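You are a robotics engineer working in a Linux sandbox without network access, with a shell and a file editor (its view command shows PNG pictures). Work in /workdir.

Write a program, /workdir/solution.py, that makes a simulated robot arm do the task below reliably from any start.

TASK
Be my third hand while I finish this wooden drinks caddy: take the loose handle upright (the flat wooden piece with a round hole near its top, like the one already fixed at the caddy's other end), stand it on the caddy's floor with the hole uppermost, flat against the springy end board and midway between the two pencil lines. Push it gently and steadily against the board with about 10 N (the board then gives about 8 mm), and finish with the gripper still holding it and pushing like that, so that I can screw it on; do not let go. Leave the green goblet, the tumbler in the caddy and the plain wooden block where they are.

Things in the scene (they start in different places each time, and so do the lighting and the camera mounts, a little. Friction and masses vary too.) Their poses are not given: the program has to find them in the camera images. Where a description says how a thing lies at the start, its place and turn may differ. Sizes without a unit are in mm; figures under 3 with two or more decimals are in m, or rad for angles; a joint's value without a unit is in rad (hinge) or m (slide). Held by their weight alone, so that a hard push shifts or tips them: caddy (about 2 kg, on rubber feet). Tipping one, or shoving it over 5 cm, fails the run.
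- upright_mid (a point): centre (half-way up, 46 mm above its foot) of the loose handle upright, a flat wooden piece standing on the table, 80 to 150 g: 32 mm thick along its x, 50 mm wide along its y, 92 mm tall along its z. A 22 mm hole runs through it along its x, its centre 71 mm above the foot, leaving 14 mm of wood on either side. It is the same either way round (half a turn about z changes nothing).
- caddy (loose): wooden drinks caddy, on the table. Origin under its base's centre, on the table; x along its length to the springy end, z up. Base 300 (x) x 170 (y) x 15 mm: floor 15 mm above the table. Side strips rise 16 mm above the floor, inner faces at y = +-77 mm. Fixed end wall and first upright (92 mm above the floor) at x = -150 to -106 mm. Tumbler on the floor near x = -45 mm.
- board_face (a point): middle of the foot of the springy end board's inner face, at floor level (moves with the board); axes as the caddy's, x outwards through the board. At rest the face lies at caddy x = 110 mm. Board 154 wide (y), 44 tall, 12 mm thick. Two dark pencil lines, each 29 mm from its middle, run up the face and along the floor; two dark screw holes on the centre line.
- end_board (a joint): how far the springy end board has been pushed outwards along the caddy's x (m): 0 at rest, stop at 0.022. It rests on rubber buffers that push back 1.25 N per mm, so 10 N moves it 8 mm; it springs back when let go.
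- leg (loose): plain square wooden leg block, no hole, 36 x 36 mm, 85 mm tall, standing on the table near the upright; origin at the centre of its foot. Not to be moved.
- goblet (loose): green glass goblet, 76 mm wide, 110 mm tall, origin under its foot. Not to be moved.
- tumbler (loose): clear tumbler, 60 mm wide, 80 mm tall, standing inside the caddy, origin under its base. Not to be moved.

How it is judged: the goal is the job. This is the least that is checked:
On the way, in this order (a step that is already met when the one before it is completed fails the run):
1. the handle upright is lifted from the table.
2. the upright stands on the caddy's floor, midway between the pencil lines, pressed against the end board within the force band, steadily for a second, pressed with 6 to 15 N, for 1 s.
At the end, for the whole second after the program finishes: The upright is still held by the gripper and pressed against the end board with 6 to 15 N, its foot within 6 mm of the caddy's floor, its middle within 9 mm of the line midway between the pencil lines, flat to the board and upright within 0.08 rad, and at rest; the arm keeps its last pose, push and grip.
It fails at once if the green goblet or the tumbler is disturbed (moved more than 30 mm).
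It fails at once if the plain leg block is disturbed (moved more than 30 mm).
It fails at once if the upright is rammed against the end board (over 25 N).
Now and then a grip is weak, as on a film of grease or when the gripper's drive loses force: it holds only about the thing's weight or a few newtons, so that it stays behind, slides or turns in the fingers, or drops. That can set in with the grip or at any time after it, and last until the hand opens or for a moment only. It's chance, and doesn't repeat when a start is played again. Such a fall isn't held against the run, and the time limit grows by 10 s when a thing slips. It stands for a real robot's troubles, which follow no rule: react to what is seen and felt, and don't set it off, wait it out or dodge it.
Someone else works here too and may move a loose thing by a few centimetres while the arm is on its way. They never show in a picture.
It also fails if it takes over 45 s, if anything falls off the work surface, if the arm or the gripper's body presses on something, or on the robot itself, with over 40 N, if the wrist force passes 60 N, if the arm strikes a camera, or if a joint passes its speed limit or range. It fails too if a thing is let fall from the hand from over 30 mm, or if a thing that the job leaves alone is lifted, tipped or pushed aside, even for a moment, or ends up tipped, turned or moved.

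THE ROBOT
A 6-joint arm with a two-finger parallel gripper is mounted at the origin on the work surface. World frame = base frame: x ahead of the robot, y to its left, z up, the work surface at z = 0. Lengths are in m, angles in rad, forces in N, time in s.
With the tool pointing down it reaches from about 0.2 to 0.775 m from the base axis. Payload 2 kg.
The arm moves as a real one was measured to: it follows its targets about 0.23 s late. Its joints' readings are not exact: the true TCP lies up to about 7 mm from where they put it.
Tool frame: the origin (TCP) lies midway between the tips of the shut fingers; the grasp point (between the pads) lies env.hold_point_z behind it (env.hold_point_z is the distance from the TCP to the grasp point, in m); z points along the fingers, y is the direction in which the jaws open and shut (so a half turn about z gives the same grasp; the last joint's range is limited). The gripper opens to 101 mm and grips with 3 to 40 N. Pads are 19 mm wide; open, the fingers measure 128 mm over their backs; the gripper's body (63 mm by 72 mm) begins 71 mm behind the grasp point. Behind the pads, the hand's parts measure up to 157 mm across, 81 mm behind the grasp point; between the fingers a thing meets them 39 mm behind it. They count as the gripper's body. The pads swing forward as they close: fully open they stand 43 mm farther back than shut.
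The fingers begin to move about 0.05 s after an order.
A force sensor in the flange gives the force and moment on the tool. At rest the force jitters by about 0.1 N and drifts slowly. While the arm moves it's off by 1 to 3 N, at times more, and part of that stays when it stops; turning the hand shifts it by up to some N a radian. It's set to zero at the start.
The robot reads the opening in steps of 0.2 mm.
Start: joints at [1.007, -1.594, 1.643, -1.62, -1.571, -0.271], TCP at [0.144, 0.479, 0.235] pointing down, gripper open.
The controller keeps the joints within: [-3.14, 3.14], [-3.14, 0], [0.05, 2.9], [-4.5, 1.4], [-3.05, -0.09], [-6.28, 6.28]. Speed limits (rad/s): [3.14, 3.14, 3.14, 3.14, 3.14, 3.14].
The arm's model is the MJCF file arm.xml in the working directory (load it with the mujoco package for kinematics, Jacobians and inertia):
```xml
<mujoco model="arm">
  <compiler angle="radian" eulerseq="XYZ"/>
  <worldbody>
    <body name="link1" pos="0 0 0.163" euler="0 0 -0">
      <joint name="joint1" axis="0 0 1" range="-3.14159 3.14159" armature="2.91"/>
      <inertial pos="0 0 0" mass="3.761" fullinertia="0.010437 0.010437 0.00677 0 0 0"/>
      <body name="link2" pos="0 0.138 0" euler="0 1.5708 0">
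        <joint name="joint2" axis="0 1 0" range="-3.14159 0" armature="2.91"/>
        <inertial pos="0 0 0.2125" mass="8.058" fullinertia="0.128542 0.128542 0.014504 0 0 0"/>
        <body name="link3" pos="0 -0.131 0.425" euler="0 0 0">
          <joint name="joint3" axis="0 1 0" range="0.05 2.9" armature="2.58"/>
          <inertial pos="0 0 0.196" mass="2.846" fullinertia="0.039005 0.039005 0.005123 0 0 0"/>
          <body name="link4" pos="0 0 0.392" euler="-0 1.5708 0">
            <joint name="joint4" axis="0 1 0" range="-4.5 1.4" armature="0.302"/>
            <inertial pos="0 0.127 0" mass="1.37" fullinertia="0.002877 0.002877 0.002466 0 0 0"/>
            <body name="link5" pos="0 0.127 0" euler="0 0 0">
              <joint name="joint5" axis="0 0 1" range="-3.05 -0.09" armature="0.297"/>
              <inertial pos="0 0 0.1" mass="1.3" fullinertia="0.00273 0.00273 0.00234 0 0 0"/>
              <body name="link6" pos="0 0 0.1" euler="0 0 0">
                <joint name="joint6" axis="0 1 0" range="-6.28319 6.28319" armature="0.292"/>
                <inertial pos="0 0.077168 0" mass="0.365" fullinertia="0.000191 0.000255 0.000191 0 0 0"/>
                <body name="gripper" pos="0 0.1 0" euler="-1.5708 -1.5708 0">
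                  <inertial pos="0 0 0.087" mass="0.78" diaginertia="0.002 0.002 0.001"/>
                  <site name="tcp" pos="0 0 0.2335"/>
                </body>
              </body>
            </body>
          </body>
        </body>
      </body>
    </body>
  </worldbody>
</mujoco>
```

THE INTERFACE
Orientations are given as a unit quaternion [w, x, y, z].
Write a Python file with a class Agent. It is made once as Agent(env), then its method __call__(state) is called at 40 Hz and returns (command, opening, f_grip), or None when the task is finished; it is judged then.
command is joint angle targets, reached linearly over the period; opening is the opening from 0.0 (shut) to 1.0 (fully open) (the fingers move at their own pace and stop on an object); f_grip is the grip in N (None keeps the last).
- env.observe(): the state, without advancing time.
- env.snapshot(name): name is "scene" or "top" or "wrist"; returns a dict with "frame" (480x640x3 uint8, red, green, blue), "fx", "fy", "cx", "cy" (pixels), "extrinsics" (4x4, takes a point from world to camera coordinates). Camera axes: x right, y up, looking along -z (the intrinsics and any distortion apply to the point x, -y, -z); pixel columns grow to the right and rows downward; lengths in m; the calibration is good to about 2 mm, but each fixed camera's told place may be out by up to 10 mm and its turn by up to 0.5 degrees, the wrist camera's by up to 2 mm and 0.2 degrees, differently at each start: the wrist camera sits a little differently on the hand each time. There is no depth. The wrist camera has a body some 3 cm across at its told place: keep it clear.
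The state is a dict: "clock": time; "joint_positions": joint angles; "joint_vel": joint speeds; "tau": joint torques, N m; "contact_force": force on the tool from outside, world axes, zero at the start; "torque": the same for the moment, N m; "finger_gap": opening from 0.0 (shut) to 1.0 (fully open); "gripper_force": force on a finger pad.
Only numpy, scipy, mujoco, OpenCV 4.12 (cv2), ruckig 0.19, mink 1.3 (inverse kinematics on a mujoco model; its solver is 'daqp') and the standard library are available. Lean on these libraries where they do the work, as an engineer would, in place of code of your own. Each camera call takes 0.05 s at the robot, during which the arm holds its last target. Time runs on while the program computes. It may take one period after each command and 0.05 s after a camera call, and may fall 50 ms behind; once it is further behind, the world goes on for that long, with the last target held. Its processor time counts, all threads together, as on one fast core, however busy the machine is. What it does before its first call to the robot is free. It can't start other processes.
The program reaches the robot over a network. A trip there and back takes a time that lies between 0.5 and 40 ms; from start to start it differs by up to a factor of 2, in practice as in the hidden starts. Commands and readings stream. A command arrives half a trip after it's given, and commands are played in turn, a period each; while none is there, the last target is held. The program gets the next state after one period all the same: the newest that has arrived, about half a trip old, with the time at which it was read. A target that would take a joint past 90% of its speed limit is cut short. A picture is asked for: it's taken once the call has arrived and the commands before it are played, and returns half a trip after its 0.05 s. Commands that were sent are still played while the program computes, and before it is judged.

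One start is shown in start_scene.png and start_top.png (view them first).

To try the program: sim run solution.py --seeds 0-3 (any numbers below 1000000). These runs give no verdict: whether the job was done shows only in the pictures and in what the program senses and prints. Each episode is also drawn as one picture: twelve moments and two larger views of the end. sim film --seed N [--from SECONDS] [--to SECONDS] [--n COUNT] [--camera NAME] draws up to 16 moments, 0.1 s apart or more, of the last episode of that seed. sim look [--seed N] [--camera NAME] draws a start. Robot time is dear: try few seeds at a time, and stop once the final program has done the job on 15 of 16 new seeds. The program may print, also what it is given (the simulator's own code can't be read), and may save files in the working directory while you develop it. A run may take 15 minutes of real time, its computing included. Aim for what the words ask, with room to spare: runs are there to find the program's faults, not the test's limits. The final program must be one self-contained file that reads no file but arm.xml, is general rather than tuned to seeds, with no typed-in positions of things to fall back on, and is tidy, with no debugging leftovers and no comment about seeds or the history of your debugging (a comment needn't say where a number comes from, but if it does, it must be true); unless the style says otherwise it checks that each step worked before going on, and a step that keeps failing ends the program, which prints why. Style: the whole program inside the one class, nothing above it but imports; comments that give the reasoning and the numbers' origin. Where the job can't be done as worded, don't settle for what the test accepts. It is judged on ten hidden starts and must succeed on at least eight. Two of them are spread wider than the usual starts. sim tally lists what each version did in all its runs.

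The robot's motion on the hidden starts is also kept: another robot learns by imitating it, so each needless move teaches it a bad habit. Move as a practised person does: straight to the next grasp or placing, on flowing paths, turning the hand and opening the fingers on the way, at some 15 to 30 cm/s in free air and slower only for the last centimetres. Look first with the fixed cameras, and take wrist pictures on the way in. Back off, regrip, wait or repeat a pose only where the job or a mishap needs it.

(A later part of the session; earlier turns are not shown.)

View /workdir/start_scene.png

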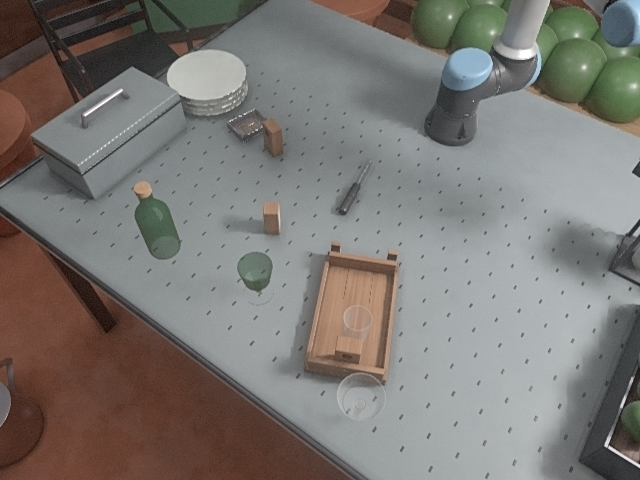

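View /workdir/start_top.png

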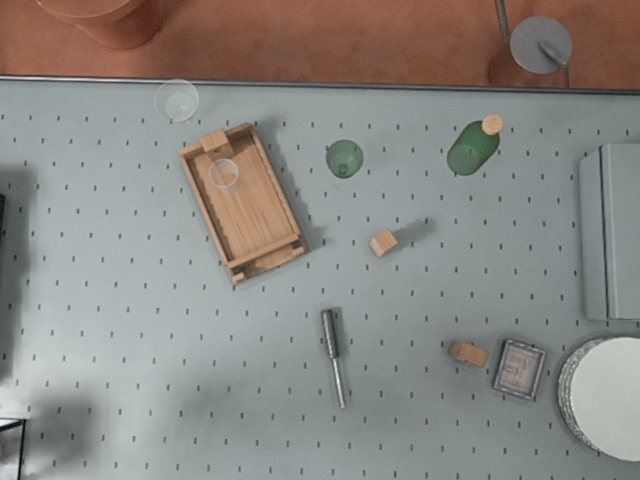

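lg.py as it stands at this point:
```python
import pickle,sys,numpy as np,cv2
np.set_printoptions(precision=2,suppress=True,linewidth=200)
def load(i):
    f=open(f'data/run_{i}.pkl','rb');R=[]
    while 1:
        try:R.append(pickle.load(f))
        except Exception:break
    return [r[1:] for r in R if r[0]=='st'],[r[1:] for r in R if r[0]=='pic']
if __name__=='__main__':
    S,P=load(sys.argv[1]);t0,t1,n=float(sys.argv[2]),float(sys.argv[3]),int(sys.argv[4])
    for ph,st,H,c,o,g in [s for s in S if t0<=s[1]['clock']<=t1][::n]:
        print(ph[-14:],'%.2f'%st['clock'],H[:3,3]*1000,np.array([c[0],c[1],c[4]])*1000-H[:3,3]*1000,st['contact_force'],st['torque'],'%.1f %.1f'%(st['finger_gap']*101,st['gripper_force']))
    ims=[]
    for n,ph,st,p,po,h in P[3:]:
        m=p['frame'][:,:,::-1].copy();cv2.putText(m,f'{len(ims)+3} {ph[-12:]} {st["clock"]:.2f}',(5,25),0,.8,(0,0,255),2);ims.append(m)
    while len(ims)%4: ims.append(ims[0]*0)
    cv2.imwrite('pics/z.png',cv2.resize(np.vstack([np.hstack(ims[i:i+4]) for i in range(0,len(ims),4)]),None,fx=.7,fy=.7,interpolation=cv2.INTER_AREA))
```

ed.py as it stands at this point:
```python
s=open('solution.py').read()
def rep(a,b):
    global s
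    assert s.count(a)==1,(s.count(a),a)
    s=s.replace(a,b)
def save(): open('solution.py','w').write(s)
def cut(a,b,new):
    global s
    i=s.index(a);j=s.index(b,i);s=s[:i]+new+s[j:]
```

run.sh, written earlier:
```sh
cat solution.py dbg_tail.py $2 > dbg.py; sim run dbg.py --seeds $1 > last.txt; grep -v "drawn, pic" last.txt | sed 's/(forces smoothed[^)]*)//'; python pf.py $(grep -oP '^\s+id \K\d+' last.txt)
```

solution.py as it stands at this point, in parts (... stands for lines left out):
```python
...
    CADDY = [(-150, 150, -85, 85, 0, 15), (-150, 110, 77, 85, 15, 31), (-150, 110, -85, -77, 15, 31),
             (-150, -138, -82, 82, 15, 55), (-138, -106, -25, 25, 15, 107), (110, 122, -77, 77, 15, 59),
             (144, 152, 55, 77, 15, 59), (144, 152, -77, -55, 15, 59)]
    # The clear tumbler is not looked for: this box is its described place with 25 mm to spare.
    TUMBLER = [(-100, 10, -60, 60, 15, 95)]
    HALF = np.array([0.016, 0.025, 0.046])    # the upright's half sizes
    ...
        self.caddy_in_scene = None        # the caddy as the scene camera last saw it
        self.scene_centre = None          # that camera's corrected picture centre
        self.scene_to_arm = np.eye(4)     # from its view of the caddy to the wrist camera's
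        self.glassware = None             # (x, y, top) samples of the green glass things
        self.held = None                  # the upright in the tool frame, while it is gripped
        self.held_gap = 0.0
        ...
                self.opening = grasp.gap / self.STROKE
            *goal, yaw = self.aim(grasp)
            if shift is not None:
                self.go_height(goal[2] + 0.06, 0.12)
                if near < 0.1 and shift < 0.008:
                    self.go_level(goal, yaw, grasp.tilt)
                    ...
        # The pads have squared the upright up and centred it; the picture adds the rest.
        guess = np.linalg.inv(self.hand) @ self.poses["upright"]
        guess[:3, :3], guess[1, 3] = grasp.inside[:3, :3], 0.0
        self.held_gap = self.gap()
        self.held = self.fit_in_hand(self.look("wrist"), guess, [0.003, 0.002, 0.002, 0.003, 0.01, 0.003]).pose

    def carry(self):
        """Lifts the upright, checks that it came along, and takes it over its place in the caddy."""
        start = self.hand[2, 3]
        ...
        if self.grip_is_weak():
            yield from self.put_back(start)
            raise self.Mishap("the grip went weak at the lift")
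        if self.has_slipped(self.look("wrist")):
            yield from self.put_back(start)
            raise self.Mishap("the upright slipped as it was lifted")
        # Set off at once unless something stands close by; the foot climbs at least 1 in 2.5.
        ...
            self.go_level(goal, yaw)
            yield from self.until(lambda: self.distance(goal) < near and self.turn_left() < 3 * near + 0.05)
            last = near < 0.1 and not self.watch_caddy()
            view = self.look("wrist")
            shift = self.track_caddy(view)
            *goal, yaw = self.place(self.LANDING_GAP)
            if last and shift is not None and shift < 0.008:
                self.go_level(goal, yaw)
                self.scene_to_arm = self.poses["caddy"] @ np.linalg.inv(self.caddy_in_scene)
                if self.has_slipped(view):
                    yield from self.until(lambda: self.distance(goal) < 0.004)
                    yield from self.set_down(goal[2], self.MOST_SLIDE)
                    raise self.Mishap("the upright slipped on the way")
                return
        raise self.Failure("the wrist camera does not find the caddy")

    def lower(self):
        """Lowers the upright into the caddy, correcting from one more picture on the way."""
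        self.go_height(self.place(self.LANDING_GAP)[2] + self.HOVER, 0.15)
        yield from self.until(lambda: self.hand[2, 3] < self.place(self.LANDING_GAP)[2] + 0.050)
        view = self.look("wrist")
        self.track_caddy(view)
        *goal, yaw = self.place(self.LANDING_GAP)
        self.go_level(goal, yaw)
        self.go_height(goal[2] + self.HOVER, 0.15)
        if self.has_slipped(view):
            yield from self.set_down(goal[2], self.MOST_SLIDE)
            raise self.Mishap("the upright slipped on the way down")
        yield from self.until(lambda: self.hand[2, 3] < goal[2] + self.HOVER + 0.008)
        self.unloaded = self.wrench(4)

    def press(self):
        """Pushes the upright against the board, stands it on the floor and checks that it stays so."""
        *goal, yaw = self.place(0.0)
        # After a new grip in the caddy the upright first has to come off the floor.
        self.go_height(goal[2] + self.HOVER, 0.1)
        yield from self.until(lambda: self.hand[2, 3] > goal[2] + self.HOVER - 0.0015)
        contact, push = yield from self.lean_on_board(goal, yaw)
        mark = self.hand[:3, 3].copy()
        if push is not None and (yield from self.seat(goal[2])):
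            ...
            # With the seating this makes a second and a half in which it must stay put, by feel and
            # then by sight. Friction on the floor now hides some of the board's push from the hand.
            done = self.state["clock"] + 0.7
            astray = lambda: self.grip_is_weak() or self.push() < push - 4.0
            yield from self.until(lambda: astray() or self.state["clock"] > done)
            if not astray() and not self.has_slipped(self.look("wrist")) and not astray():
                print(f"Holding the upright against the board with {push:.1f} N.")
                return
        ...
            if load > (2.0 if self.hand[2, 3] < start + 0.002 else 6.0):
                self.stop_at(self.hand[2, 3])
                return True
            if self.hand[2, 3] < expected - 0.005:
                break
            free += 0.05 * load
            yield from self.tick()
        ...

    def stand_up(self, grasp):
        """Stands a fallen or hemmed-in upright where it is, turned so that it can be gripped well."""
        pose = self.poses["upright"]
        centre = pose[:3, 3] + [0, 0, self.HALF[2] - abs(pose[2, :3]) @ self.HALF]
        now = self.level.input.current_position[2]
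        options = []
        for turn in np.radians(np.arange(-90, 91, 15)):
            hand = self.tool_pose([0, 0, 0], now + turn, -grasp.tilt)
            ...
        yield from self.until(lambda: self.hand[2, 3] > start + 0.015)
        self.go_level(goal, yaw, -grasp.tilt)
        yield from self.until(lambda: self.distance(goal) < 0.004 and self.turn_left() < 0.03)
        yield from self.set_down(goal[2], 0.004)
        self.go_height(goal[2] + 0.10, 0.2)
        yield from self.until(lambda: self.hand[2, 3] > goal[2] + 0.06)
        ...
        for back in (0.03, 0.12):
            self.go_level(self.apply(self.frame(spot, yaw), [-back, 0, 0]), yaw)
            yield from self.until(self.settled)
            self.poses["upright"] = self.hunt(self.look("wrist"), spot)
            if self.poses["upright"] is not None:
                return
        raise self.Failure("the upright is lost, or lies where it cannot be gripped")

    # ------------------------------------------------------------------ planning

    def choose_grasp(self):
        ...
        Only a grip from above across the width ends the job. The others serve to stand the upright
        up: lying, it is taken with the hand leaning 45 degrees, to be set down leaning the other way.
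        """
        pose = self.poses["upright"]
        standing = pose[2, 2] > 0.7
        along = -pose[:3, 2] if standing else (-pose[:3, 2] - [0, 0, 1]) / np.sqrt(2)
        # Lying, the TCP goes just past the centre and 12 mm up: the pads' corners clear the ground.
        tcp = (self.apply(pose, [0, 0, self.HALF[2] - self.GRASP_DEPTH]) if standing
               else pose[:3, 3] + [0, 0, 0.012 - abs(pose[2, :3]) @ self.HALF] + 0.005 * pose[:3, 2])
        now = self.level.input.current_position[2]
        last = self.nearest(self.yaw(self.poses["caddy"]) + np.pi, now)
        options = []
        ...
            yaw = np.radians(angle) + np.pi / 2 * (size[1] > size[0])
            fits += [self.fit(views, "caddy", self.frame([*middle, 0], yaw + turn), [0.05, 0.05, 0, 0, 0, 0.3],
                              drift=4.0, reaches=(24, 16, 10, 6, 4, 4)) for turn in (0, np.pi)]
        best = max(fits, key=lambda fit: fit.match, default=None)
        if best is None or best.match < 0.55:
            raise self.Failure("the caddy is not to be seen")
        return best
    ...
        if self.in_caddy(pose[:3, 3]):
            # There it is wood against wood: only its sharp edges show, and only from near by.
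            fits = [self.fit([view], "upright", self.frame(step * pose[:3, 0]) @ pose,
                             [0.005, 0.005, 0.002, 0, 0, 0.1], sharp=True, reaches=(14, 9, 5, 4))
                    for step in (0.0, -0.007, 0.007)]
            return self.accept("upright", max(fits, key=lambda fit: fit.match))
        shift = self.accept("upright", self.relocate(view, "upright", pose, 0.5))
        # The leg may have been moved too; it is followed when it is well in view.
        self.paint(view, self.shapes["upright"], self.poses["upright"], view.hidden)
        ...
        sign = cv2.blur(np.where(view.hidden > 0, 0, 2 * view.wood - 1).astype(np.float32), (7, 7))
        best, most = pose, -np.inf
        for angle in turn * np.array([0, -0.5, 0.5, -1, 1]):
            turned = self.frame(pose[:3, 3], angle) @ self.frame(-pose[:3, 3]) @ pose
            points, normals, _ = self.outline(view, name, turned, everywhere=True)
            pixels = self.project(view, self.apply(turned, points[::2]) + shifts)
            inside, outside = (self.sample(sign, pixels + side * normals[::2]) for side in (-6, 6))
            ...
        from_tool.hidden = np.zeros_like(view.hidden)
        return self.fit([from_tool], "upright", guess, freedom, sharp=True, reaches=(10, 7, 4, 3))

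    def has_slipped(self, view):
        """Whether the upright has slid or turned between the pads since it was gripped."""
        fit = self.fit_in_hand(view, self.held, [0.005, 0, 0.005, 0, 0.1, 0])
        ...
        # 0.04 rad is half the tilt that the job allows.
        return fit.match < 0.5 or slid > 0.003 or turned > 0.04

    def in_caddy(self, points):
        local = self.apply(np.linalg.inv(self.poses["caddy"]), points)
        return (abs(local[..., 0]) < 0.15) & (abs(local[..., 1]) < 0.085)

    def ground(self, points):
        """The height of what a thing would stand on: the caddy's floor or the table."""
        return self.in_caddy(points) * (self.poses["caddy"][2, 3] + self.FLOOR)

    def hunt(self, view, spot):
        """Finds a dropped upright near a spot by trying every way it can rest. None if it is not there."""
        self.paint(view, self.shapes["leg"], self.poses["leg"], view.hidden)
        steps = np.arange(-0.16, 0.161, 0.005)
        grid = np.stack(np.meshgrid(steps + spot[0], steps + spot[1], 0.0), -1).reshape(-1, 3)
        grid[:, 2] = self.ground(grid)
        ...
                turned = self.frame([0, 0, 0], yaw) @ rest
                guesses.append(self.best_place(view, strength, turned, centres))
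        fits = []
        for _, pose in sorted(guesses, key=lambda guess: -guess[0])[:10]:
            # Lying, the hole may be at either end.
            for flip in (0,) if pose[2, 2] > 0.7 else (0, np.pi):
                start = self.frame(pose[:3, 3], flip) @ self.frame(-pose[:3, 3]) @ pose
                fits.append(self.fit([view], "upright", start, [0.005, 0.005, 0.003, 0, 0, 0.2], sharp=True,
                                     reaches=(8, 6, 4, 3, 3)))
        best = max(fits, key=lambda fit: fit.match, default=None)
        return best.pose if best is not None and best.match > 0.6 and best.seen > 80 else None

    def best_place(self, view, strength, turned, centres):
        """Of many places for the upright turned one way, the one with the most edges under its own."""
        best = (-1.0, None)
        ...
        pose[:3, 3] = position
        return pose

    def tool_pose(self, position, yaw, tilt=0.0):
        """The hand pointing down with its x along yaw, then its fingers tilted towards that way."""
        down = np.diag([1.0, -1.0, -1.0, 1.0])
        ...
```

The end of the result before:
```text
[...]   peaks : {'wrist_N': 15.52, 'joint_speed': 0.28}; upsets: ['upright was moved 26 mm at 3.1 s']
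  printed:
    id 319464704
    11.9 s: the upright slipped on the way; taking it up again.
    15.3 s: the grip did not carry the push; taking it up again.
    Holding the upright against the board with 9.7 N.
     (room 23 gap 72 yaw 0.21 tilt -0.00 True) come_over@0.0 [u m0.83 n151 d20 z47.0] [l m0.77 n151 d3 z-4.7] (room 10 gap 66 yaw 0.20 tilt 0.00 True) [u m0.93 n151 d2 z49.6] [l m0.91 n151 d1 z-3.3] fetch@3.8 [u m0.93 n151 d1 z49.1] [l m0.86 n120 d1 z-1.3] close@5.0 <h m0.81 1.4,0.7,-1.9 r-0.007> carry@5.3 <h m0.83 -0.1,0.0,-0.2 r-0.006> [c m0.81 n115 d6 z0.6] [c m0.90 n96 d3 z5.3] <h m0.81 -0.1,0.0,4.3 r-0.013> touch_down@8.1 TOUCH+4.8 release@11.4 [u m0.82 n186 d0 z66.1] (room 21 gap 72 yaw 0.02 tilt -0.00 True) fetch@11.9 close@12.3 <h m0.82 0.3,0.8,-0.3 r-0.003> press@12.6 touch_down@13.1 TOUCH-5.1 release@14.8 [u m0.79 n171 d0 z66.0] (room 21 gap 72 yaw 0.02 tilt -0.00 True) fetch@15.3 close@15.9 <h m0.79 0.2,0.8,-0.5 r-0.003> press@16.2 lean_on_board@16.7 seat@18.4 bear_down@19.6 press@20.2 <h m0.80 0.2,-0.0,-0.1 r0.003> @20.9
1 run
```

```bash
cd /workdir; python lg.py 313664753 11.6 12.3 3; cp pics/z.png pics/z3.png; python lg.py 315828314 6.8 19 12
```

View /workdir/pics/z3.png

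View /workdir/pics/z.png

```text
fetch/fetch 11.61 [ 496.03 -236.59   38.24] [  2.87   2.66 -29.94] [4.29 2.78 2.98] [-0.33  1.16 -0.12] 54.0 0.0
fetch/fetch 11.68 [ 496.66 -236.17   29.5 ] [  2.28   2.27 -24.09] [4.3  1.78 1.71] [-0.34  1.17 -0.13] 54.0 0.0
fetch/fetch 11.76 [ 497.47 -235.44   21.14] [  1.46   1.54 -16.01] [3.7  2.36 1.57] [-0.36  1.2  -0.11] 54.0 0.0
fetch/fetch 11.83 [ 498.07 -234.77   14.57] [ 0.86  0.87 -9.43] [3.65 2.24 1.11] [-0.34  1.22 -0.12] 54.0 0.0
fetch/fetch 11.91 [ 498.45 -234.38   10.33] [ 0.49  0.47 -5.2 ] [3.59 2.19 0.99] [-0.34  1.21 -0.12] 54.0 0.0
fetch/fetch 11.98 [ 498.66 -234.12    7.89] [ 0.28  0.22 -2.76] [3.87 1.01 1.43] [-0.36  1.19 -0.11] 54.0 0.0
ch/fetch/close 12.06 [ 498.79 -234.02    6.61] [ 0.15  0.12 -1.48] [3.46 1.59 1.24] [-0.35  1.18 -0.11] 54.0 0.0
ch/fetch/close 12.22 [ 498.9  -233.93    5.5 ] [ 0.04  0.03 -0.37] [4.19 1.35 1.07] [-0.39  1.15 -0.16] 41.6 0.0
carry 6.82 [416.48  44.49 161.43] [-13.84  73.24   0.02] [ 1.35 -0.99 -1.97] [-0.02  0.01  0.  ] 49.5 40.4
carry 7.12 [402.76 126.53 161.5 ] [-13.98  73.55  -0.04] [ 0.22 -0.55  1.14] [-0.01  0.    0.  ] 54.0 0.0
ok_for_upright 7.49 [386.3  219.45 161.55] [-8.42 43.52  4.22] [ 0.97 -1.75 -0.12] [-0.    0.01  0.01] 34.9 0.0
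ok_for_upright 7.79 [377.85 261.67 172.51] [-5.58  3.15 25.66] [-0.66 -1.03 -0.92] [0.08 0.01 0.01] 73.1 0.0
ok_for_upright 8.09 [371.97 255.83 195.84] [ -5.31 -38.02   4.16] [ 0.81 -0.23  0.32] [ 0.06 -0.01 -0.01] 100.8 0.0
ok_for_upright 8.39 [366.43 217.15 199.85] [ -3.38 -12.47   0.15] [ 0.51 -0.62 -1.15] [-0.1 -0.  -0. ] 100.9 0.0
etch/come_over 9.36 [363.05 204.69 200.  ] [-0.   -0.43 -0.59] [ 0.6  -0.39 -0.98] [-0.02 -0.01 -0.  ] 100.9 0.0
etch/come_over 9.66 [363.36 200.42 194.87] [ -0.32 -24.28 -28.8 ] [1.35 0.17 0.05] [ 0.06 -0.01  0.  ] 75.3 0.0
etch/come_over 9.96 [363.77 171.46 160.72] [ -0.73 -33.07 -25.41] [ 0.47  0.4  -1.25] [0.04 0.24 0.01] 54.0 0.0
etch/come_over 10.26 [360.82 133.73 137.52] [  2.21 -33.09  -2.46] [-1.53 -0.74 -0.76] [-0.21  0.57  0.01] 54.0 0.0
etch/come_over 10.56 [358.32 100.66 130.52] [  4.71 -37.77   4.54] [-0.28  1.27  0.32] [-0.54  0.66  0.02] 54.0 0.0
fetch 11.01 [362.25  52.71 132.41] [ -0.49 -10.81  -9.31] [ 0.12 -1.15  0.23] [-1.17  0.54 -0.04] 54.0 0.0
fetch 11.31 [361.87  42.53 115.07] [ -0.63  -0.81 -36.44] [1.66 0.95 0.87] [-1.13  0.52  0.  ] 54.0 0.0
fetch 11.61 [361.68  41.17  73.42] [ -0.44   0.55 -39.78] [0.41 0.34 0.97] [-1.15  0.52 -0.01] 54.0 0.0
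fetch 11.99 [361.54  42.2   26.23] [ -0.42   5.14 -23.83] [-0.06 -0.31  0.84] [-1.18  0.54 -0.01] 54.0 0.0
fetch 12.29 [361.13  46.71   4.92] [-0.02  0.63 -2.81] [ 0.18  0.07 -0.27] [-1.16  0.54  0.01] 54.0 0.0
fetch/close 12.67 [362.65  46.23   3.46] [-1.53  1.11 -1.36] [-16.27 -13.49  55.46] [ 6.96 -0.71  1.99] 37.7 22.3
fetch/close 12.97 [361.13  47.32   2.13] [-0.01  0.02 -0.02] [0.25 0.92 0.61] [-1.14  0.54 -0.  ] 54.0 0.0
fetch/close 13.27 [361.12  47.34   2.11] [-0.  0. -0.] [0.12 0.59 0.49] [-1.14  0.55 -0.01] 54.0 0.0
ok_for_upright 13.57 [361.06  47.41   3.73] [ 0.06 -0.07 21.93] [-0.28 -0.34 -0.78] [-1.19  0.55 -0.  ] 54.0 0.0
ok_for_upright 13.87 [361.46  46.78  34.88] [-0.34  0.56 50.32] [ 0.04  0.41 -0.19] [-1.18  0.55 -0.  ] 54.0 0.0
ok_for_upright 14.17 [361.85  46.17  91.34] [-0.73  1.17 53.86] [ 0.35 -0.13 -0.91] [-1.15  0.54  0.  ] 54.0 0.0
ok_for_upright 14.47 [361.8   46.26 151.07] [-1.54 -0.36 43.95] [0.25 0.21 0.08] [-1.12  0.53  0.  ] 56.1 0.0
ok_for_upright 14.77 [360.01  44.07 192.05] [-2.84 -5.06  7.95] [-0.14 -0.19  0.2 ] [-1.09  0.5   0.  ] 92.1 0.0
ok_for_upright 15.07 [355.27  38.86 197.6 ] [-1.19 -6.73  2.4 ] [0.42 0.2  0.61] [-0.89  0.39  0.01] 100.9 0.0
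ok_for_upright 15.37 [350.49  32.17 197.34] [ 0.51 -6.91  2.66] [0.62 0.57 0.38] [-0.47  0.19 -0.  ] 100.9 0.0
ok_for_upright 15.67 [349.14  24.87 198.85] [-0.66 -4.74  1.15] [0.4  1.97 0.02] [-0.07  0.01 -0.01] 100.9 0.0
etch/come_over 16.10 [348.52  20.33 199.97] [ 1.22  1.67 -4.28] [ 0.44  1.3  -1.27] [-0.01 -0.01 -0.01] 98.3 0.0
etch/come_over 16.40 [350.42  23.11 188.58] [  2.93   4.95 -33.76] [-0.4   0.45  0.01] [-0.02  0.   -0.01] 64.3 0.0
etch/come_over 16.70 [351.99  29.15 148.31] [  4.95   4.97 -25.  ] [ 0.41  0.85 -0.27] [-0.38  0.14  0.  ] 54.0 0.0
etch/come_over 17.08 [355.93  36.56 122.67] [ 4.08  4.02 -6.09] [-0.39  0.34  0.23] [-0.87  0.4  -0.  ] 54.0 0.0
fetch 17.47 [360.15  41.61 107.66] [  0.93   3.29 -33.18] [ 0.02 -0.79  0.47] [-1.09  0.52  0.01] 54.0 0.0
fetch 17.77 [361.37  43.91  68.94] [ -0.28   1.01 -39.44] [ 0.03  0.26 -0.37] [-1.14  0.55  0.01] 54.0 0.0
fetch 18.14 [361.47  45.55  23.22] [ -0.12   3.01 -20.38] [ 0.88  0.1  -0.45] [-1.17  0.56 -0.  ] 54.0 0.0
fetch 18.44 [361.37  48.23   4.98] [-0.02  0.33 -2.17] [0.5  0.12 0.07] [-1.16  0.56 -0.  ] 54.0 0.0
```

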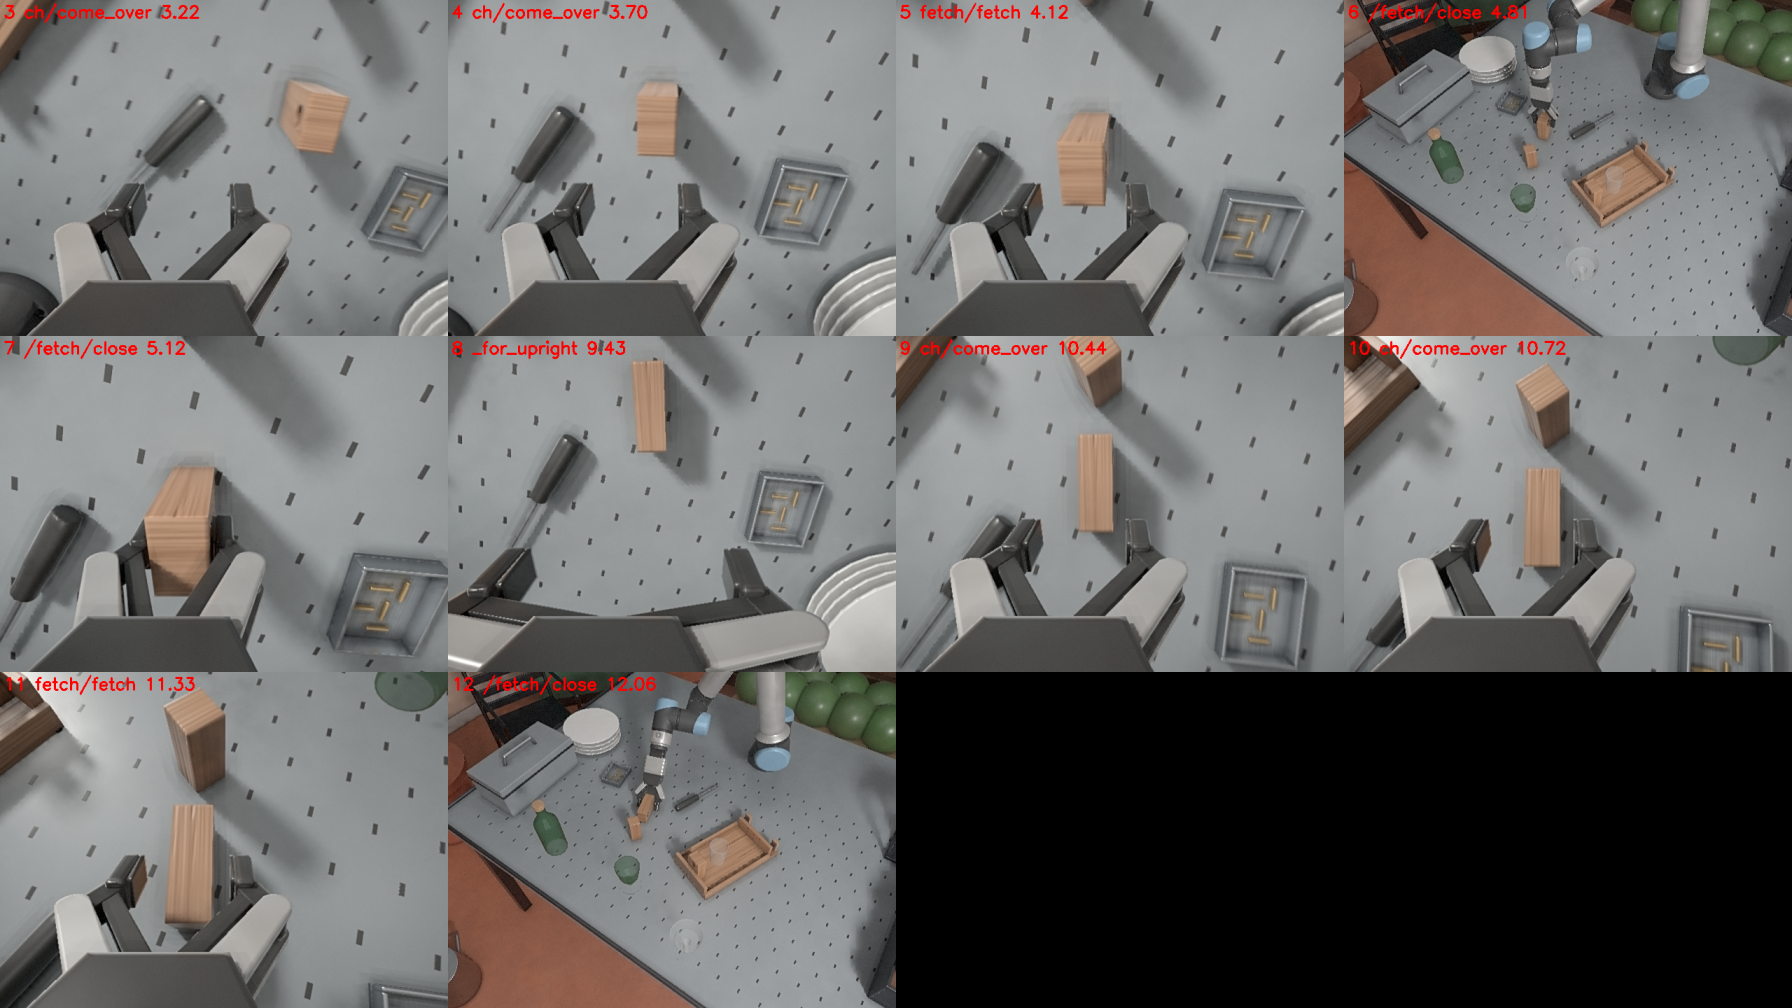

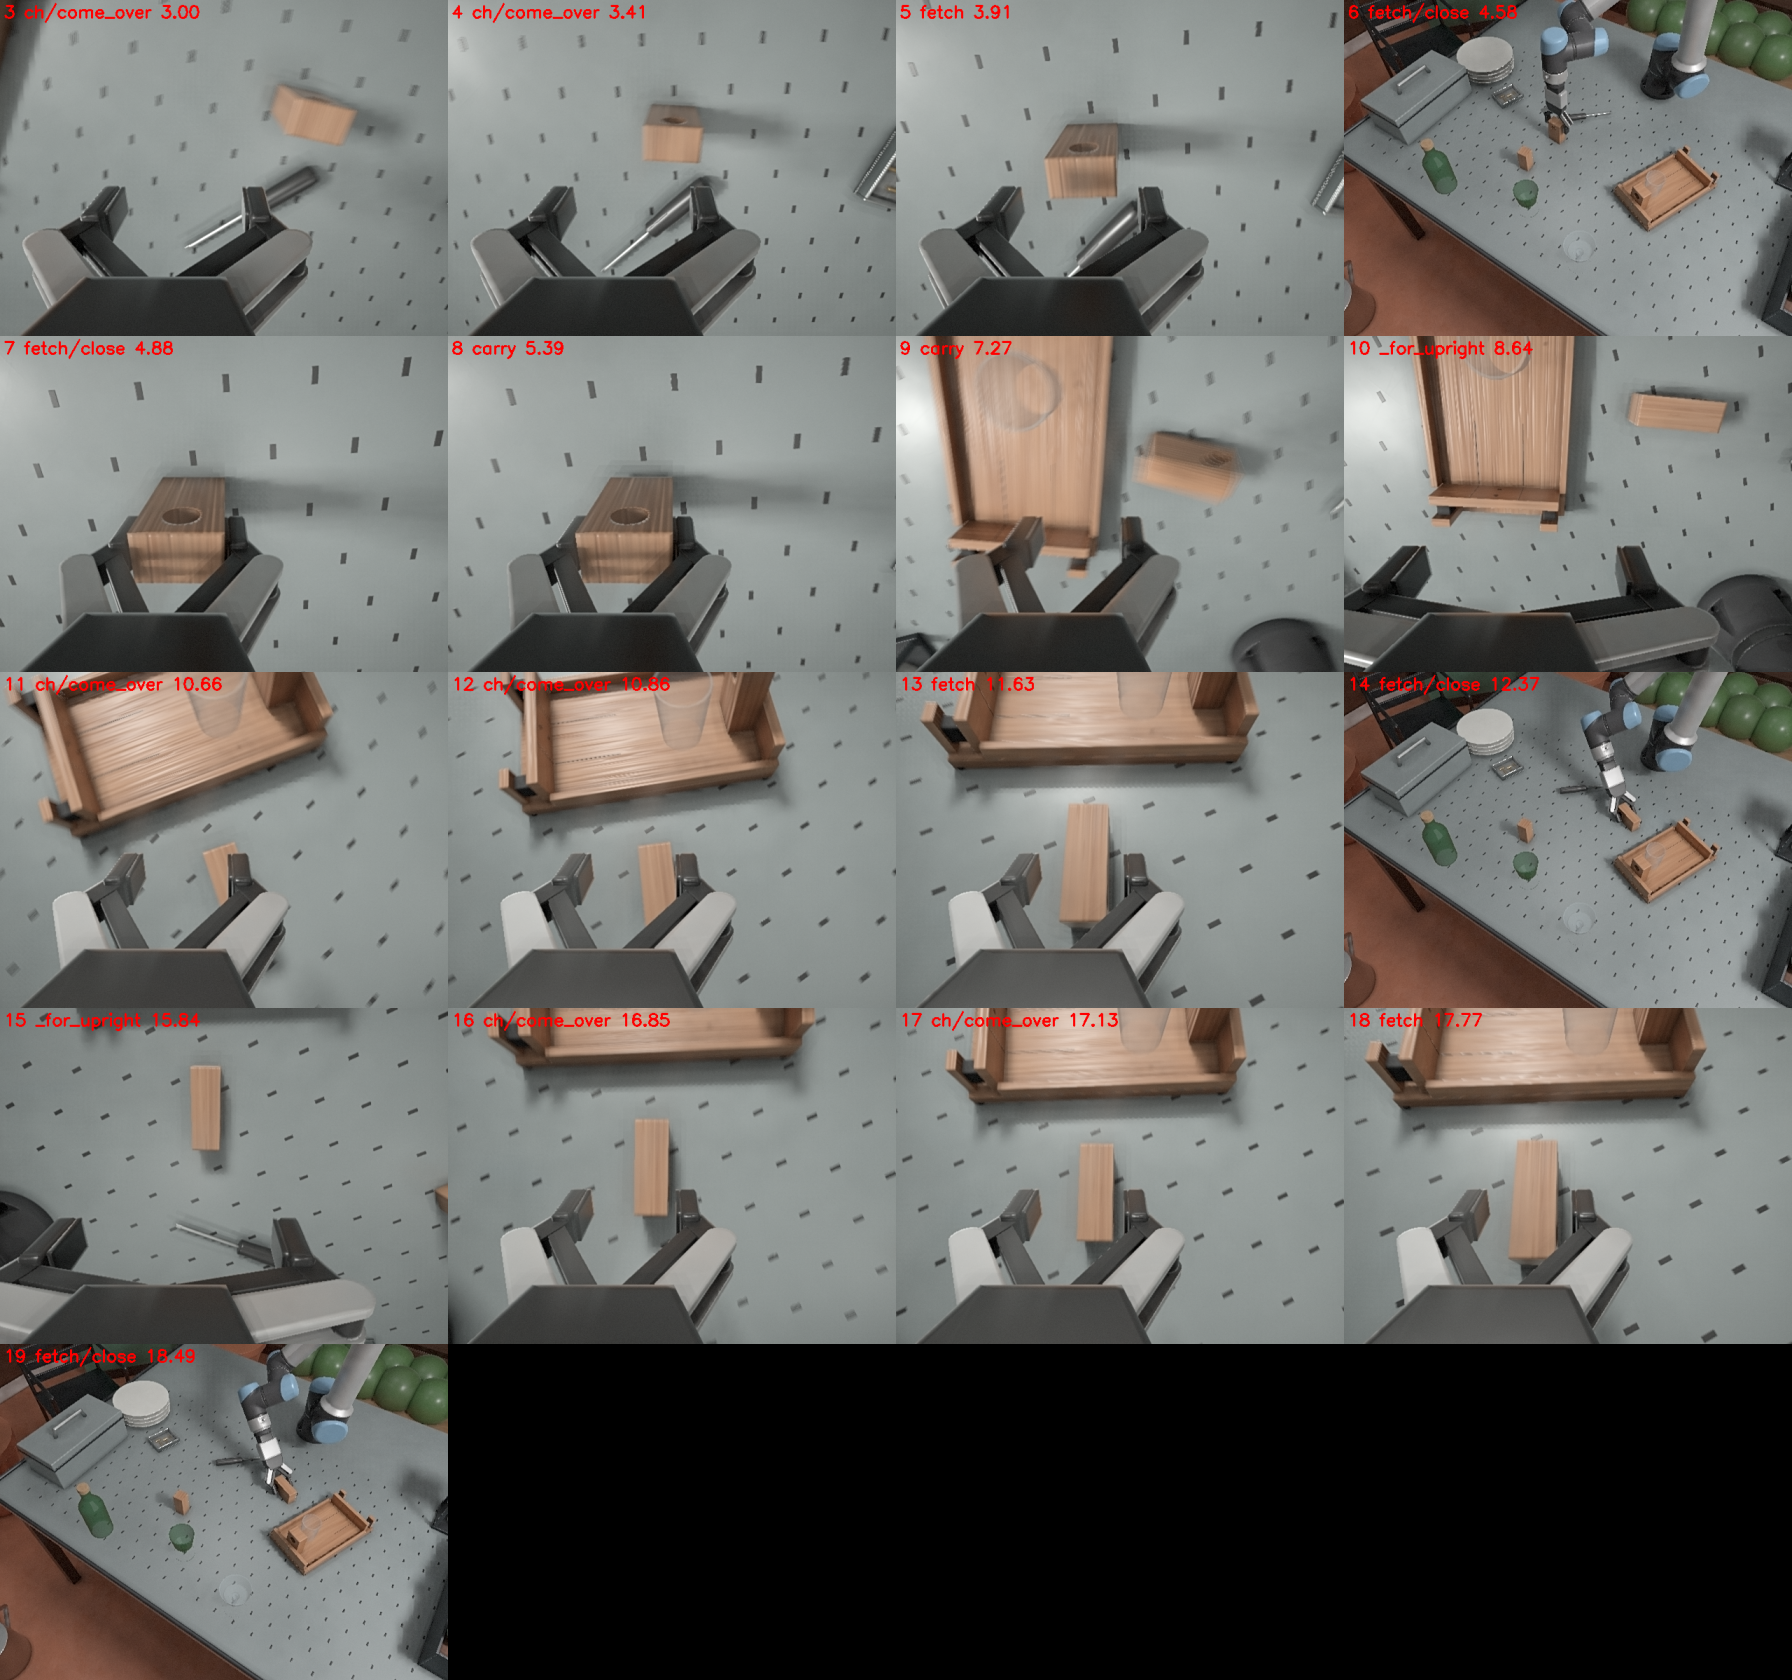

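```bash
cd /workdir; python - <<'E'
from ed import *
cut("        # Lying, the TCP goes just past","        now = self.level.input.current_position[2]\n        last",'''        tcp = self.apply(pose, [0, 0, self.HALF[2] - self.GRASP_DEPTH])
        if not standing:
            # The top corner then lies 40 mm behind the TCP, and the pads clear the ground.
            tcp = self.apply(pose, [0, 0, 0.012]) + [0, 0, abs(pose[2, :3]) @ self.HALF - 0.022]
''')
rep("self.go_height(goal[2] + 0.06, 0.12)","self.go_height(max(goal[2] + 0.06, self.GOBLET_HEIGHT), 0.12)")
rep('''        self.held_gap = self.gap()
''','''        self.held_gap = self.gap()
        if grasp.final and not self.in_caddy(self.hand[:3, 3]):
            self.table = self.poses["upright"][2, 3] - self.HALF[2]
''')
rep('''        self.glassware = None ''','''        self.table = 0.0                  # the table's height as the arm's readings have it
        self.glassware = None ''')
rep('return self.in_caddy(points) * (self.poses["caddy"][2, 3] + self.FLOOR)','return np.where(self.in_caddy(points), self.poses["caddy"][2, 3] + self.FLOOR, self.table)')
rep('''        pose = self.poses["upright"]
        if self.in_caddy(pose[:3, 3]):''','''        pose = self.poses["upright"]
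        # Lying, it shows too little width to judge its height by.
        rise = 0.003 if pose[2, 2] > 0.7 else 0.0
        if self.in_caddy(pose[:3, 3]):''')
rep("[0.005, 0.005, 0.002, 0, 0, 0.1], sharp=True","[0.005, 0.005, rise, 0, 0, 0.1], sharp=True")
rep('self.relocate(view, "upright", pose, 0.5)','self.relocate(view, "upright", pose, 0.5, rise)')
cut('''            self.poses["upright"] = self.hunt(''','    # ------------------------------------------------------------------ planning','''            view = self.look("wrist")
            pose = self.poses["upright"] = self.hunt(view, spot)
            if pose is not None:
                break
        else:
            raise self.Failure("the upright is lost, or lies where it cannot be gripped")
        if pose[2, 2] > 0.7:
            return
        if abs(self.apply(np.linalg.inv(pose), view.eye)[0]) < 0.09:
            # On its narrow side it hides its hole from above; look from the side nearer the base.
            yaw = self.nearest(2 * np.arctan2(pose[1, 2], pose[0, 2]), 2 * yaw) / 2
            aside = -0.13 * np.sign(pose[:2, 0] @ pose[:2, 3] - 0.5 * abs(pose[:2, 0] @ self.normalised(pose))) * pose[:3, 0]
            self.go_level(self.apply(self.frame(pose[:3, 3] + aside, yaw), [-0.04, 0, 0]), yaw)
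            yield from self.until(self.settled)
            view = self.look("wrist")
            self.track_upright(view)
        self.turn_hole_end_up(view)

'''.replace('''            aside = -0.13 * np.sign(pose[:2, 0] @ pose[:2, 3] - 0.5 * abs(pose[:2, 0] @ self.normalised(pose))) * pose[:3, 0]
            self.go_level(self.apply(self.frame(pose[:3, 3] + aside, yaw), [-0.04, 0, 0]), yaw)
''','''            sides = [self.apply(self.frame(pose[:3, 3], yaw), [-0.04, side, 0]) for side in (-0.13, 0.13)]
            self.go_level(min(sides, key=lambda side: abs(np.linalg.norm(side) - 0.5)), yaw)
''').replace("the side nearer the base","the side nearer mid-reach").replace("turn_hole_end_up","find_hole_end"))
cut('''        fits = []
        for _, pose in sorted(guesses''','''        best = max(fits, key=lambda fit: fit.match, default=None)
        return best.pose''','''        fits = [self.fit([view], "upright", pose, [0.005, 0.005, 0, 0, 0, 0.2], sharp=True, reaches=(8, 6, 4, 3, 3))
                for _, guess in sorted(guesses, key=lambda guess: -guess[0])[:10]
                for pose in (guess, self.turned(guess, np.pi))]
''')
rep('''    def best_place(''','''    def find_hole_end(self, view):
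        """Turns the lying upright's pose end for end if need be: the hole shows less wood colour."""
        def colour(pose):
            face = np.sign(self.apply(np.linalg.inv(pose), view.eye)[0]) * self.HALF[0]
            patch = [(face, y, self.HOLE_Z + z) for y, z in itertools.product((-0.006, 0, 0.006), repeat=2)]
            return self.sample(view.warmth, self.project(view, self.apply(pose, patch))).mean()
        self.poses["upright"] = min(self.poses["upright"], self.turned(self.poses["upright"], np.pi), key=colour)

    def best_place(''')
rep('''            turned = self.frame(pose[:3, 3], angle) @ self.frame(-pose[:3, 3]) @ pose
''','''            turned = self.turned(pose, angle)
''')
rep('''    def tool_pose(''','''    def turned(self, pose, angle):
        """A pose turned about the vertical through its own origin."""
        return self.frame(pose[:3, 3], angle) @ self.frame(-pose[:3, 3]) @ pose

    def tool_pose(''')
rep('''        self.paint(view, self.shapes["leg"], self.poses["leg"], view.hidden)
        steps''','''        # The leg and the caddy's own upright must not be taken for it.
        self.paint(view, self.shapes["leg"], self.poses["leg"], view.hidden)
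        self.paint(view, self.shapes["caddy"][[self.FIXED_UPRIGHT]], self.poses["caddy"], view.hidden)
        steps''')
rep('''    # The clear tumbler''','''    FIXED_UPRIGHT = 4       # its place in that list
    # The clear tumbler''')
rep("yield from self.set_down(goal[2], 0.004)","yield from self.set_down(goal[2], 0.008)")
rep("if self.hand[2, 3] < expected - 0.005:\n                break","# A weak grip slides before it feels the ground.\n            if self.hand[2, 3] < expected - (0.0 if self.grip_is_weak() else 0.005):\n                break")
cut("    def has_slipped","    def in_caddy",'''    def slippage(self, view):
        """0 if the upright still sits well in the hand, else how much too low its foot may hang."""
        fit = self.fit_in_hand(view, self.held, [0.005, 0, 0.005, 0, 0.1, 0])
        if fit.match < 0.5:
            return self.MOST_SLIDE
        sideways, _, down = fit.pose[:3, 3] - self.held[:3, 3]
        turned = np.linalg.norm(cv2.Rodrigues(fit.pose[:3, :3] @ self.held[:3, :3].T)[0])
        # 0.04 rad is half the tilt that the job allows; the fit is good to about 0.02.
        if turned > 0.04 or abs(sideways) > 0.003 or fit.pose[2, 3] > self.HALF[2] - self.GRASP_DEPTH + 0.008:
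            return max(down, 0.0) + self.HALF[0] * turned + 0.005
        # A short slide straight down does no harm once it is allowed for.
        if abs(down) > 0.002:
            self.held[2, 3] += down
        return 0.0

''')
rep('if self.has_slipped(self.look("wrist")):\n            yield from self.put_back','if self.slippage(self.look("wrist")):\n            yield from self.put_back')
rep('''                if self.has_slipped(view):
                    yield from self.until(lambda: self.distance(goal) < 0.004)
                    yield from self.set_down(goal[2], self.MOST_SLIDE)
''','''                if early := self.slippage(view):
                    yield from self.until(lambda: self.distance(goal) < 0.004)
                    yield from self.set_down(goal[2], early)
''')
rep('''        self.track_caddy(view)
        *goal, yaw = self.place(self.LANDING_GAP)
        self.go_level(goal, yaw)
        self.go_height(goal[2] + self.HOVER, 0.15)
        if self.has_slipped(view):
            yield from self.set_down(goal[2], self.MOST_SLIDE)
''','''        early, shift = self.slippage(view), self.track_caddy(view)
        *goal, yaw = self.place(self.LANDING_GAP)
        self.go_level(goal, yaw)
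        self.go_height(goal[2] + self.HOVER, 0.15)
        if early:
            yield from self.set_down(goal[2], early)
''')
rep("early, shift = self.slippage(view), self.track_caddy(view)","early = self.slippage(view)\n        self.track_caddy(view)")
rep('not self.has_slipped(self.look("wrist")) and not astray()','not self.slippage(self.look("wrist"))')
rep("push - 4.0","push - 3.0")
save()
E
python - <<'E'
from lg import *
S,P=load(315828314);v=np.array([abs(s[1]['joint_vel']) for s in S]);k=v.max(1).argsort()[-6:];print([(round(S[i][1]['clock'],2),S[i][0],v[i].round(1)) for i in k])
E
sh run.sh 18 inj_side.py; sh run.sh 19 inj_drop.py; sed -i 's/<.098/<.105/' inj_caddy.py; sh run.sh 21 inj_caddy.py
```

```text
[(10.53, 'fetch/come_over', array([1.4, 0.1, 0. , 1.1, 0.9, 2.8])), (10.56, 'fetch/come_over', array([1.4, 0. , 0. , 1.2, 0.8, 2.8])), (10.58, 'fetch/come_over', array([1.3, 0.1, 0.1, 1.2, 0.8, 2.8])), (10.61, 'fetch/come_over', array([1.3, 0.2, 0.1, 1.2, 0.7, 2.8])), (10.63, 'fetch/come_over', array([1.2, 0.3, 0.2, 1.2, 0.7, 2.8])), (10.66, 'fetch/come_over', array([1.2, 0.4, 0.2, 1.2, 0.6, 2.8]))]
seed 18: ran (38.58 s, 0.29 s of it while the program computed)
  peaks : {'wrist_N': 25.2, 'joint_speed': 0.51}; upsets: ['upright was moved 35 mm at 3.1 s']
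  printed:
    id 336540843
    7.2 s: STAGED topple; taking it up again.
    14.4 s: the upright slipped out of the fingers; taking it up again.
    Holding the upright against the board with 9.7 N.
     (room 50 gap 54 yaw 0.31 tilt -0.00 False) come_over@0.0 [u m0.91 n151 d33 z48.4] (room 50 gap 54 yaw 0.31 tilt 0.00 False) [u m0.94 n151 d3 z49.4] fetch@3.7 [u m0.79 n151 d2 z47.6] close@4.8 <h m0.67 0.9,0.5,-3.0 r-0.008> fetch@5.1 look_for_upright@7.2 HUNT 0.34s [ 0.501 -0.235  0.025] z-axis [-0.95 -0.31 -0.  ] [u m0.87 n151 d3 z25.0] (room 50 gap 54 yaw 0.31 tilt 0.79 False) come_over@10.9 [u m0.87 n134 d1 z25.0] [l m0.82 n136 d10 z-3.6] [u m0.96 n101 d2 z25.0] [l m0.92 n151 d2 z-5.5] fetch@12.2 [u m0.66 n137 d1 z25.0] [l m0.94 n151 d2 z-5.2] close@13.4 <h m0.63 0.8,0.4,-0.1 r-0.003> stand_up@13.7 look_for_upright@14.4 HUNT 0.26s [ 0.501 -0.236  0.025] z-axis [ 0.95  0.31 -0.  ] [u m0.88 n151 d3 z25.0] (room 50 gap 54 yaw 0.31 tilt 0.79 False) come_over@18.0 [u m0.88 n134 d1 z25.0] [l m0.84 n138 d4 z-4.9] [u m0.93 n105 d2 z25.0] [l m0.92 n151 d2 z-5.5] fetch@19.3 [u m0.70 n135 d1 z25.0] [l m0.94 n151 d2 z-5.1] close@20.5 <h m0.64 0.9,0.4,0.0 r-0.001> stand_up@20.9 touch_down@23.6 TOUCH+4.1 release@24.7 [u m0.86 n141 d2 z49.7] stand_up@25.2 (room 50 gap 72 yaw 0.81 tilt -0.00 True) come_over@26.0 [u m0.75 n151 d4 z48.4] [u m0.82 n151 d1 z47.4] fetch@27.6 [u m0.91 n151 d1 z49.1] [l m0.68 n111 d-1 z-12.6] close@28.8 <h m0.69 1.0,1.0,-2.4 r-0.008> carry@29.2 <h m0.72 -0.0,0.0,-0.3 r-0.001> [c m0.82 n143 d5 z6.4] [c m0.93 n98 d1 z6.7] <h m0.71 -0.0,0.0,-0.5 r-0.010> lower@31.5 <h m0.72 -0.0,0.0,-0.5 r-0.012> [c m0.93 n82 d1 z5.6] lean_on_board@32.8 seat@34.5 bear_down@35.6 press@36.2 <h m0.73 0.5,0.0,-0.6 r0.001> @37.0
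1 run
seed 19: ran (34.88 s, 0.91 s of it while the program computed)
  peaks : {'wrist_N': 20.02, 'joint_speed': 0.46}
  printed:
    id 343959533
    5.8 s: the grip went weak at the lift; taking it up again.
    8.9 s: the upright slipped out of the fingers; taking it up again.
    21.0 s: the upright did not stay standing; taking it up again.
    Holding the upright against the board with 9.7 N.
     (room 50 gap 72 yaw -0.05 tilt 0.00 True) come_over@0.0 [u m0.61 n151 d13 z44.9] [u m0.75 n151 d4 z48.0] fetch@3.3 [u m0.87 n151 d2 z46.5] close@4.5 <h m0.82 1.3,-0.3,-3.2 r-0.001> carry@4.8 put_back@5.0 release@5.3 [u m0.94 n126 d1 z48.8] (room 50 gap 72 yaw -0.10 tilt 0.00 True) fetch@5.8 close@6.1 <h m0.82 1.1,-0.3,-1.1 r-0.001> carry@6.5 <h m0.80 0.0,-0.0,-0.1 r0.000> [c m0.90 n112 d3 z4.7] look_for_upright@8.9 HUNT 1.24s [0.381 0.048 0.028] z-axis [-0.26 -0.97 -0.  ] [u m0.96 n151 d1 z27.8] (room 17 gap 54 yaw -1.83 tilt 0.79 False) come_over@12.7 [u m0.73 n132 d2 z27.8] [u m0.97 n105 d2 z27.8] fetch@13.9 [u m0.69 n132 d2 z27.8] close@15.2 <h m0.68 -1.1,-0.6,1.9 r-0.003> stand_up@15.5 touch_down@18.3 TOUCH-0.2 release@19.6 [u m0.44 n136 d-1 z42.9] stand_up@20.1 look_for_upright@21.0 HUNT 0.57s [0.385 0.05  0.049] z-axis [-0.  0.  1.] (room 50 gap 72 yaw -0.25 tilt 0.00 True) come_over@22.5 [u m0.55 n151 d-1 z47.2] [u m0.63 n151 d3 z46.9] fetch@24.4 [u m0.95 n151 d1 z47.3] close@25.8 <h m0.75 1.0,-0.3,-2.1 r-0.001> carry@26.1 <h m0.72 0.2,0.0,-0.1 r0.002> [c m0.81 n125 d2 z4.1] [c m0.90 n94 d1 z5.7] <h m0.70 0.1,-0.0,-0.4 r-0.003> lower@28.1 <h m0.71 0.1,-0.0,-0.3 r-0.003> [c m0.90 n82 d1 z3.5] lean_on_board@29.3 seat@31.0 bear_down@31.9 press@32.5 <h m0.71 0.4,0.0,-0.3 r0.004> @33.3
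1 run
seed 21: stopped at 8.69 s: the force at the wrist passed 60 N (8.69 s)
  peaks : {'wrist_N': 60.21, 'joint_speed': 0.24}
  printed:
    id 350323974
1 run
```

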